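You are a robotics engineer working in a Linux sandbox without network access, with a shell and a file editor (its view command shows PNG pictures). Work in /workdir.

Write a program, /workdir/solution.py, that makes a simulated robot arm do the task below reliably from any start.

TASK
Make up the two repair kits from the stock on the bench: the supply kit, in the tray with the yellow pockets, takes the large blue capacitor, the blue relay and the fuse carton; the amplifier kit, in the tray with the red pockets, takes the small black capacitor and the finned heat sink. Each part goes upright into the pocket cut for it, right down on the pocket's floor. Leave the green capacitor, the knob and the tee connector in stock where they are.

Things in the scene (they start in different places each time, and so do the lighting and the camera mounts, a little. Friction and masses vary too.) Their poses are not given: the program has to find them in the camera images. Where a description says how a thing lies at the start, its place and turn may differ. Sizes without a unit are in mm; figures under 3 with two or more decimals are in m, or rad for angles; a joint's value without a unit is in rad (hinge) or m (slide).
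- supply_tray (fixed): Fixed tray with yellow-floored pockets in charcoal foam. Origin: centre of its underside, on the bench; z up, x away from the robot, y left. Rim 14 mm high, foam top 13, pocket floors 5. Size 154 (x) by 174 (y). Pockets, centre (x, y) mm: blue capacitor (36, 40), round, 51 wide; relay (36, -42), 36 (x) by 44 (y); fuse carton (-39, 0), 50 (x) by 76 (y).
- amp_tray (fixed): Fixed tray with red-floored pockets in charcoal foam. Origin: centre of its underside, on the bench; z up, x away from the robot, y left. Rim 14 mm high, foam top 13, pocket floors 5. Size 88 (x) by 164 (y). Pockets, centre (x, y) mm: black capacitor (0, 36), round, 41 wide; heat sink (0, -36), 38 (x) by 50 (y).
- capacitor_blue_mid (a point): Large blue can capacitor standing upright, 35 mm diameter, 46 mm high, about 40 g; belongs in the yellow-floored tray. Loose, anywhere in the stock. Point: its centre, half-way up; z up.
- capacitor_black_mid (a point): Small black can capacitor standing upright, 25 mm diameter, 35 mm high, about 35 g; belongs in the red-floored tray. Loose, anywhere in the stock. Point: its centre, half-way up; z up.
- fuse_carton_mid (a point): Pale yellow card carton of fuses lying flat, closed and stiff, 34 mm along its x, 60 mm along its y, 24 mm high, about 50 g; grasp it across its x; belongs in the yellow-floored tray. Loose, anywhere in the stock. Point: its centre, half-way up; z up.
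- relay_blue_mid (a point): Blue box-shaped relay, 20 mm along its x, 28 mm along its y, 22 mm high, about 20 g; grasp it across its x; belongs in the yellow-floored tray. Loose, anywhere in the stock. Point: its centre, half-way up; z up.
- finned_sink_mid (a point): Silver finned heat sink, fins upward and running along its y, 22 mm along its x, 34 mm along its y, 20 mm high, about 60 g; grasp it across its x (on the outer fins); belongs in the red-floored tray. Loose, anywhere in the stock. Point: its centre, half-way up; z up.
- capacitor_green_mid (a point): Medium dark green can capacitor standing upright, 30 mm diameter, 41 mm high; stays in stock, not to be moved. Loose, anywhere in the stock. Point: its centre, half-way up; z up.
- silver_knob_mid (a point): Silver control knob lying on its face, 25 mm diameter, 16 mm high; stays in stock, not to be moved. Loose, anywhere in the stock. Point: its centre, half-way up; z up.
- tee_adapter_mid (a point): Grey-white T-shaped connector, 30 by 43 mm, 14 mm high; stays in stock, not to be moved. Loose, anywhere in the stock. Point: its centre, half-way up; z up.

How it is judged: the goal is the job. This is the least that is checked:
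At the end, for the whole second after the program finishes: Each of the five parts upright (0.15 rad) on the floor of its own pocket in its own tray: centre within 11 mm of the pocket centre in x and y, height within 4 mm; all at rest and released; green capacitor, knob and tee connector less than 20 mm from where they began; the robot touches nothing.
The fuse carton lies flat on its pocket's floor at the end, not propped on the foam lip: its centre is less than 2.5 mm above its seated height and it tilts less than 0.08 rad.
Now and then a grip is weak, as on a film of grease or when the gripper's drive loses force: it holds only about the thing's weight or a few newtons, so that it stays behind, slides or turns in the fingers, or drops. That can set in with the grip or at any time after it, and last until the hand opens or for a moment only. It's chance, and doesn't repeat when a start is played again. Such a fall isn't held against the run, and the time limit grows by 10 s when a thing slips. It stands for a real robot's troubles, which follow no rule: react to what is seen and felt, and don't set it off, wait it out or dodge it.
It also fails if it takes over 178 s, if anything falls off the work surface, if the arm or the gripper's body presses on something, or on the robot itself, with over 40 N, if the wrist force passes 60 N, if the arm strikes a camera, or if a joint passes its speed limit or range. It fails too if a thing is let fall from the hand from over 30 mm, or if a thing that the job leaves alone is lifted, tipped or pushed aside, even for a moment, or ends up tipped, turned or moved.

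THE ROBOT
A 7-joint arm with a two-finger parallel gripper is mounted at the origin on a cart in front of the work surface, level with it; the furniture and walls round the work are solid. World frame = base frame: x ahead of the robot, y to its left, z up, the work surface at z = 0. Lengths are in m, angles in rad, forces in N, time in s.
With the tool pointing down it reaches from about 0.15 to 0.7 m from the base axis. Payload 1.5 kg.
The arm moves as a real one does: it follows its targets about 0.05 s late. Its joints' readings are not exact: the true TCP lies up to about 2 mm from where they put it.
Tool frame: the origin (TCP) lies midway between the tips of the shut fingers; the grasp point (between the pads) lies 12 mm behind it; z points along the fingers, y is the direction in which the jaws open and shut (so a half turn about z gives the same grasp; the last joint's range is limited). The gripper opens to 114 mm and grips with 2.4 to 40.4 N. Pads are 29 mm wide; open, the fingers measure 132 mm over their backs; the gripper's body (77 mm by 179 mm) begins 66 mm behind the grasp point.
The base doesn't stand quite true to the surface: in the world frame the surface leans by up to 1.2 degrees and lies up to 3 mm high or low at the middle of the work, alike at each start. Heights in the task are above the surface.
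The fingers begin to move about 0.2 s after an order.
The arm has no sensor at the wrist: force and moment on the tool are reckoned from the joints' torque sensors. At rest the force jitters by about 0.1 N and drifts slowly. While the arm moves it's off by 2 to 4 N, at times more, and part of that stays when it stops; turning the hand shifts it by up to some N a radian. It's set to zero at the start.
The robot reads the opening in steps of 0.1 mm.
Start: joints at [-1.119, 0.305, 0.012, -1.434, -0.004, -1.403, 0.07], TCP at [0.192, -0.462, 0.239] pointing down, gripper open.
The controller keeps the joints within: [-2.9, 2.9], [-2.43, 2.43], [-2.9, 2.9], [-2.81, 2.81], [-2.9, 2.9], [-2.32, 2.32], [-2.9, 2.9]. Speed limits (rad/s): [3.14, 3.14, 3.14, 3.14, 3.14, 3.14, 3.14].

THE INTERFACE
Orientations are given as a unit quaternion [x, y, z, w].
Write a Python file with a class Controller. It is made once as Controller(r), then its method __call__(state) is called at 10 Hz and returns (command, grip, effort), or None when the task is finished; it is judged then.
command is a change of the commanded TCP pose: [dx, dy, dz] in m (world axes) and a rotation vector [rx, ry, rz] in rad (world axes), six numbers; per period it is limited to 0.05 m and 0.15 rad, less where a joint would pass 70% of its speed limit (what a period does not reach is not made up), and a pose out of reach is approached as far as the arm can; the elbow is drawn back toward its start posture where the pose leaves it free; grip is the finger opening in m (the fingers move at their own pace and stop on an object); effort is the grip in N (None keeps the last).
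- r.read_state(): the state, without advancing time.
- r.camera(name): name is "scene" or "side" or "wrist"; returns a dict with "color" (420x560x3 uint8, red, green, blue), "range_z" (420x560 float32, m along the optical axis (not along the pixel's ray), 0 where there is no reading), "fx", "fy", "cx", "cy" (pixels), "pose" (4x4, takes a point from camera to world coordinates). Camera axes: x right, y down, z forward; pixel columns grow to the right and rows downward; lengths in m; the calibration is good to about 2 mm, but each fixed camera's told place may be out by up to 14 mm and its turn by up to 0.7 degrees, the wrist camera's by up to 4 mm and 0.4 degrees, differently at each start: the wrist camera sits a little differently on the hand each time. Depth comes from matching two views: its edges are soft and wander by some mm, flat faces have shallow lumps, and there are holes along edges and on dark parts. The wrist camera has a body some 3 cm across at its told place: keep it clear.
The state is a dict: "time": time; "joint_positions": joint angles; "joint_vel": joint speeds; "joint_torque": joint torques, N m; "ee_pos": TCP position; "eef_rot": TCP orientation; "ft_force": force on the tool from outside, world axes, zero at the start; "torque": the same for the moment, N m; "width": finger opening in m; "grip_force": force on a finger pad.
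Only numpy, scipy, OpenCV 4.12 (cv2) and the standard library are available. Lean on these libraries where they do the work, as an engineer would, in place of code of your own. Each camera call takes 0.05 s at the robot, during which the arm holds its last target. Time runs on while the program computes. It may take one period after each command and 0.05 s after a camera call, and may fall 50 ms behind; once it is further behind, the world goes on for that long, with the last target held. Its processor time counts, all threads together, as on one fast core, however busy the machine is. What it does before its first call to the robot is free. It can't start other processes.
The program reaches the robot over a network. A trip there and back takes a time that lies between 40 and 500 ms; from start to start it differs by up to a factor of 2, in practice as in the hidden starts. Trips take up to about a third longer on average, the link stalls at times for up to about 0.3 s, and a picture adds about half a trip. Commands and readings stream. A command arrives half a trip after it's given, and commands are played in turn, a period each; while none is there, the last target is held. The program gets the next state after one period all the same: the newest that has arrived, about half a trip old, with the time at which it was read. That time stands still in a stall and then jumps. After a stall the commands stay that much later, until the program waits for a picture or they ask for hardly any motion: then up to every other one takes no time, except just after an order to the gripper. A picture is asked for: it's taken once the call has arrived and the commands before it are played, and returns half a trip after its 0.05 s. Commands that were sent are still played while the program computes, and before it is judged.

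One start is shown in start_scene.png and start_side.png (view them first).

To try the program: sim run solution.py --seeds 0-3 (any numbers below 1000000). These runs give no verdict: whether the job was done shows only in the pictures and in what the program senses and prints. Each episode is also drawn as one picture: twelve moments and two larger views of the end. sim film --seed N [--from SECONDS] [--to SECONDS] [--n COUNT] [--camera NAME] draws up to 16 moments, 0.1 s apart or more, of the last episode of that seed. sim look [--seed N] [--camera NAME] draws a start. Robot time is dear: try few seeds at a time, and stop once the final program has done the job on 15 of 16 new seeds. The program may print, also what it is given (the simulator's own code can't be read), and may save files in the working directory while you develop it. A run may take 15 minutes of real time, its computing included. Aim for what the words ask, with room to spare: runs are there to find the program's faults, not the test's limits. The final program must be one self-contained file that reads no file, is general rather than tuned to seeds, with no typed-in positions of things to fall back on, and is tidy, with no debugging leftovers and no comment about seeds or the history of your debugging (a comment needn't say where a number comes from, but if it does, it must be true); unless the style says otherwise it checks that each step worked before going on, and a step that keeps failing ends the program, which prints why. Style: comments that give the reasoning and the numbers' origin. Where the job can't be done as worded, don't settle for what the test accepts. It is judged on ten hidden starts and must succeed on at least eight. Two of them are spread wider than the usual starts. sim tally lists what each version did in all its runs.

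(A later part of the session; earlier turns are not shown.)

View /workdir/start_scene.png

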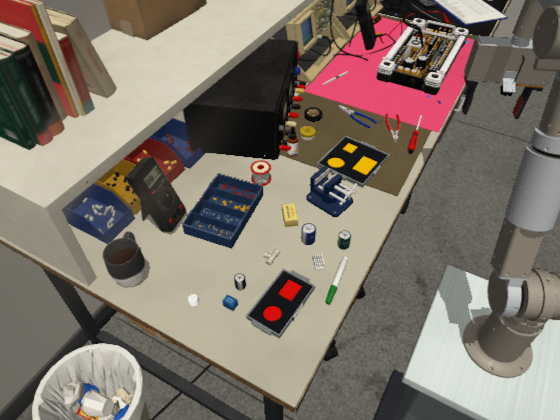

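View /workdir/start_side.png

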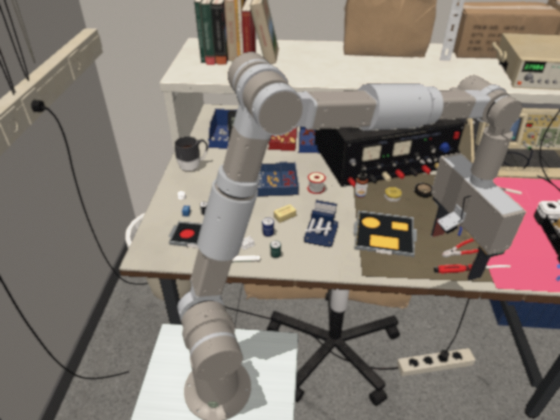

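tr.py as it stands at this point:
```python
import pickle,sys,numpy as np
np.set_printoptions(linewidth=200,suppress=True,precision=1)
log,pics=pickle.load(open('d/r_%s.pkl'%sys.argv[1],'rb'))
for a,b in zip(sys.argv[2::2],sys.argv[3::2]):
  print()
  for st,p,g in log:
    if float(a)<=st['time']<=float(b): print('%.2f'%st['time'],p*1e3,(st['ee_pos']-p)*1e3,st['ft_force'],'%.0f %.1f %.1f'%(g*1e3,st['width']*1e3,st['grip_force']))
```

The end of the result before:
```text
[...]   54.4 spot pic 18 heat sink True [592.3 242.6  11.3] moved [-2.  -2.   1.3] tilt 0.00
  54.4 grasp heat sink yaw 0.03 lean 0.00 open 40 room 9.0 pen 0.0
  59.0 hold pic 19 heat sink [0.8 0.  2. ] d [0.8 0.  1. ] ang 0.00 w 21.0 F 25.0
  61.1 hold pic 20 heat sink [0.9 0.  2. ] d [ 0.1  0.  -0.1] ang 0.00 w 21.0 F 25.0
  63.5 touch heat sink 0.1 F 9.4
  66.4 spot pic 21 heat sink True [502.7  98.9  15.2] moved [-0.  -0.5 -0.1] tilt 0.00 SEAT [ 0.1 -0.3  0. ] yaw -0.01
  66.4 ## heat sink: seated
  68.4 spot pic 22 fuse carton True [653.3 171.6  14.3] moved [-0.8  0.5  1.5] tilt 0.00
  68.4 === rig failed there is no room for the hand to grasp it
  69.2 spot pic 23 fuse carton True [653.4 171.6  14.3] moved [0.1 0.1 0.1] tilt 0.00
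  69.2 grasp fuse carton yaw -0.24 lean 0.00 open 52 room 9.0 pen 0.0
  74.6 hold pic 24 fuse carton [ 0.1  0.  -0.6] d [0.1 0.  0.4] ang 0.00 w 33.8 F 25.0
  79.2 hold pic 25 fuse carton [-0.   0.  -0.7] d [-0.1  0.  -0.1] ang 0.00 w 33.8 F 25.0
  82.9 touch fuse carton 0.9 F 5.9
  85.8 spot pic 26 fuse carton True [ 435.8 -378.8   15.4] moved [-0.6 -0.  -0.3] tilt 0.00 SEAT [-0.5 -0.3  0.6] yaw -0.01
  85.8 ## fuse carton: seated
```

```bash
cd /workdir; python3 tr.py 84900483 52 53.9 60 63 | awk 'NR%2==0'; python3 tr.py 86013437 49.3 51.3; cat > sh2.py <<'E'
import pickle,sys,cv2,numpy as np
log,pics=pickle.load(open('d/r_%s.pkl'%sys.argv[1],'rb'))
im=[pics[int(i)]['color'][...,::-1] for i in sys.argv[2:]]
while len(im)%3: im.append(im[0]*0)
cv2.imwrite('a.png',np.vstack([np.hstack(im[i:i+3]) for i in range(0,len(im),3)]))
E
python3 sh2.py 84900483 11 12 13 24 25 26 27 30 33
```

View /workdir/a.png

```text
52.07 [ 604.8 -254.1   22.7] [-0.2  0.2  1. ] [ 1.1 -0.8  1.5] 0 53.0 0.0
52.27 [ 604.8 -254.1   22.7] [-0.2  0.1 -1.1] [1.8 0.2 0.5] 0 53.0 0.0
52.47 [ 604.8 -254.1   22.7] [-0.5  0.3 -1.9] [ 2.   0.3 -0.1] 0 37.1 0.0
52.67 [ 604.8 -254.1   22.7] [-0.3  0.3 -2.1] [ 2.1 -0.1  1.8] 0 34.6 18.7
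52.86 [ 604.8 -254.1   34.9] [ -0.7   0.4 -14.7] [1.4 0.2 1.2] 0 34.7 14.2
53.05 [ 604.8 -254.1   44.3] [ -0.5   0.4 -22.9] [ 1.7 -1.2 -0.9] 0 34.7 14.2
53.27 [ 604.8 -254.1   47.4] [ -1.6   0.6 -12.6] [1.3 1.4 0.4] 0 34.7 14.2
53.47 [ 604.8 -254.1   72.4] [ -0.4   0.2 -28. ] [3.1 0.4 0.4] 0 34.7 14.2
60.00 [462.3 242.8  28.1] [0.4 0.  5.5] [1.6 1.  0.2] 0 34.7 14.2
60.16 [462.3 242.9  27. ] [0.2 0.  4. ] [ 2.2  1.1 -0.2] 0 34.7 14.2
60.39 [462.3 242.9  25.8] [-0.1  0.2  2. ] [ 1.1 -0.3 -0. ] 0 34.7 14.2
60.59 [462.3 242.9  24.6] [-0.   0.2  2.1] [1.2 0.1 1.3] 0 34.7 14.2
60.79 [462.3 242.9  23.4] [-0.1  0.1  2.5] [1.5 0.1 2.2] 0 34.7 14.2
60.98 [462.3 242.9  22.5] [0.  0.1 2.1] [ 1.6 -1.1  1.5] 0 34.7 14.2
61.20 [462.3 242.9  22.5] [-0.   0.1  0.6] [0.9 0.3 1.2] 0 34.7 14.2
61.40 [462.3 242.9  22.5] [-0.   0.1 -0.3] [1.6 0.4 1.2] 0 34.7 14.2
61.59 [462.3 242.9  22.5] [-0.   0.1 -0.4] [ 1.2 -0.6  1.5] 0 34.7 14.2
61.77 [462.3 242.9  22.5] [-0.1  0.1 -0.5] [ 1.5 -0.6  1.5] 0 34.7 14.2
61.98 [462.3 242.9  21.9] [-0.1  0.1 -0. ] [ 2.4 -0.1  1.6] 49 34.7 14.2
62.17 [462.3 242.9  21.9] [-0.6 -0.  -0.1] [1.6 0.2 1.8] 49 34.7 14.2
62.40 [462.3 242.9  21.9] [-0.9 -0.1 -0.7] [1.5 0.3 2. ] 49 34.7 14.2
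62.60 [462.3 242.9  21.9] [-1.4 -0.6 -1.1] [ 2.  -0.7 -0. ] 49 46.5 0.0
62.76 [462.3 242.9  51.5] [ -0.8  -0.3 -30.5] [ 1.7 -0.6  1.2] 49 48.6 0.0
62.97 [462.3 242.9  73.8] [ -0.3   0.  -52.4] [ 1.  -1.4  0.4] 49 48.7 0.0

49.37 [594.1 244.3  12.9] [0.  0.2 4.9] [-1.1 -2.3  0.6] 0 40.0 0.0
49.46 [594.1 244.3  12.9] [-0.1  0.2  1.6] [-0.8 -3.5  0.5] 0 40.0 0.0
49.56 [594.1 244.3  12.9] [-0.1  0.2 -0.3] [-0.8 -2.8 -0.1] 0 40.0 0.0
49.68 [594.1 244.3  12.9] [-0.1  0.1 -0.7] [-1.8 -2.7  0.2] 0 40.0 0.0
49.76 [594.1 244.3  12.9] [-0.2  0.1 -1. ] [-1.5 -2.8  1.8] 0 37.5 0.0
49.88 [594.1 244.3  12.9] [-0.3  0.  -1.4] [-1.7 -3.3  2. ] 0 25.9 0.0
49.98 [594.1 244.3  12.9] [-0.4  0.1 -1.6] [-1.9 -2.5  3.9] 0 21.0 25.0
50.08 [594.1 244.3  12.9] [-0.4  0.1 -1.6] [-1.7 -3.1  5.2] 0 21.0 25.0
50.17 [594.1 244.3  20.4] [-0.4  0.1 -9.1] [-1.6 -3.1  5.9] 0 21.0 25.0
50.27 [594.1 244.3  25.2] [ -0.4   0.1 -13.9] [-1.7 -3.3  5.1] 0 21.0 25.0
50.38 [594.1 244.3  30.2] [ -0.4   0.1 -19.2] [-1.1 -2.3  3.3] 0 21.1 7.4
50.46 [594.1 244.3  34.8] [ -0.6   0.1 -23.9] [ 1.3 -1.5  0.1] 0 21.2 5.3
50.58 [594.1 244.3  38.1] [ -3.3  -1.3 -20.5] [-0.1 -2.6 -1.2] 0 21.1 5.3
50.65 [594.1 244.3  38.1] [ -2.6  -1.1 -15.6] [-0.  -1.1 -1.1] 0 14.4 0.0
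50.78 [594.1 244.3  38.1] [-0.9 -0.2 -7.7] [-1.1 -2.4 -0.6] 0 0.9 0.0
50.88 [594.1 244.3  38.1] [-0.4  0.  -2.9] [-0.3 -1.8 -0.6] 14 0.4 0.0
```

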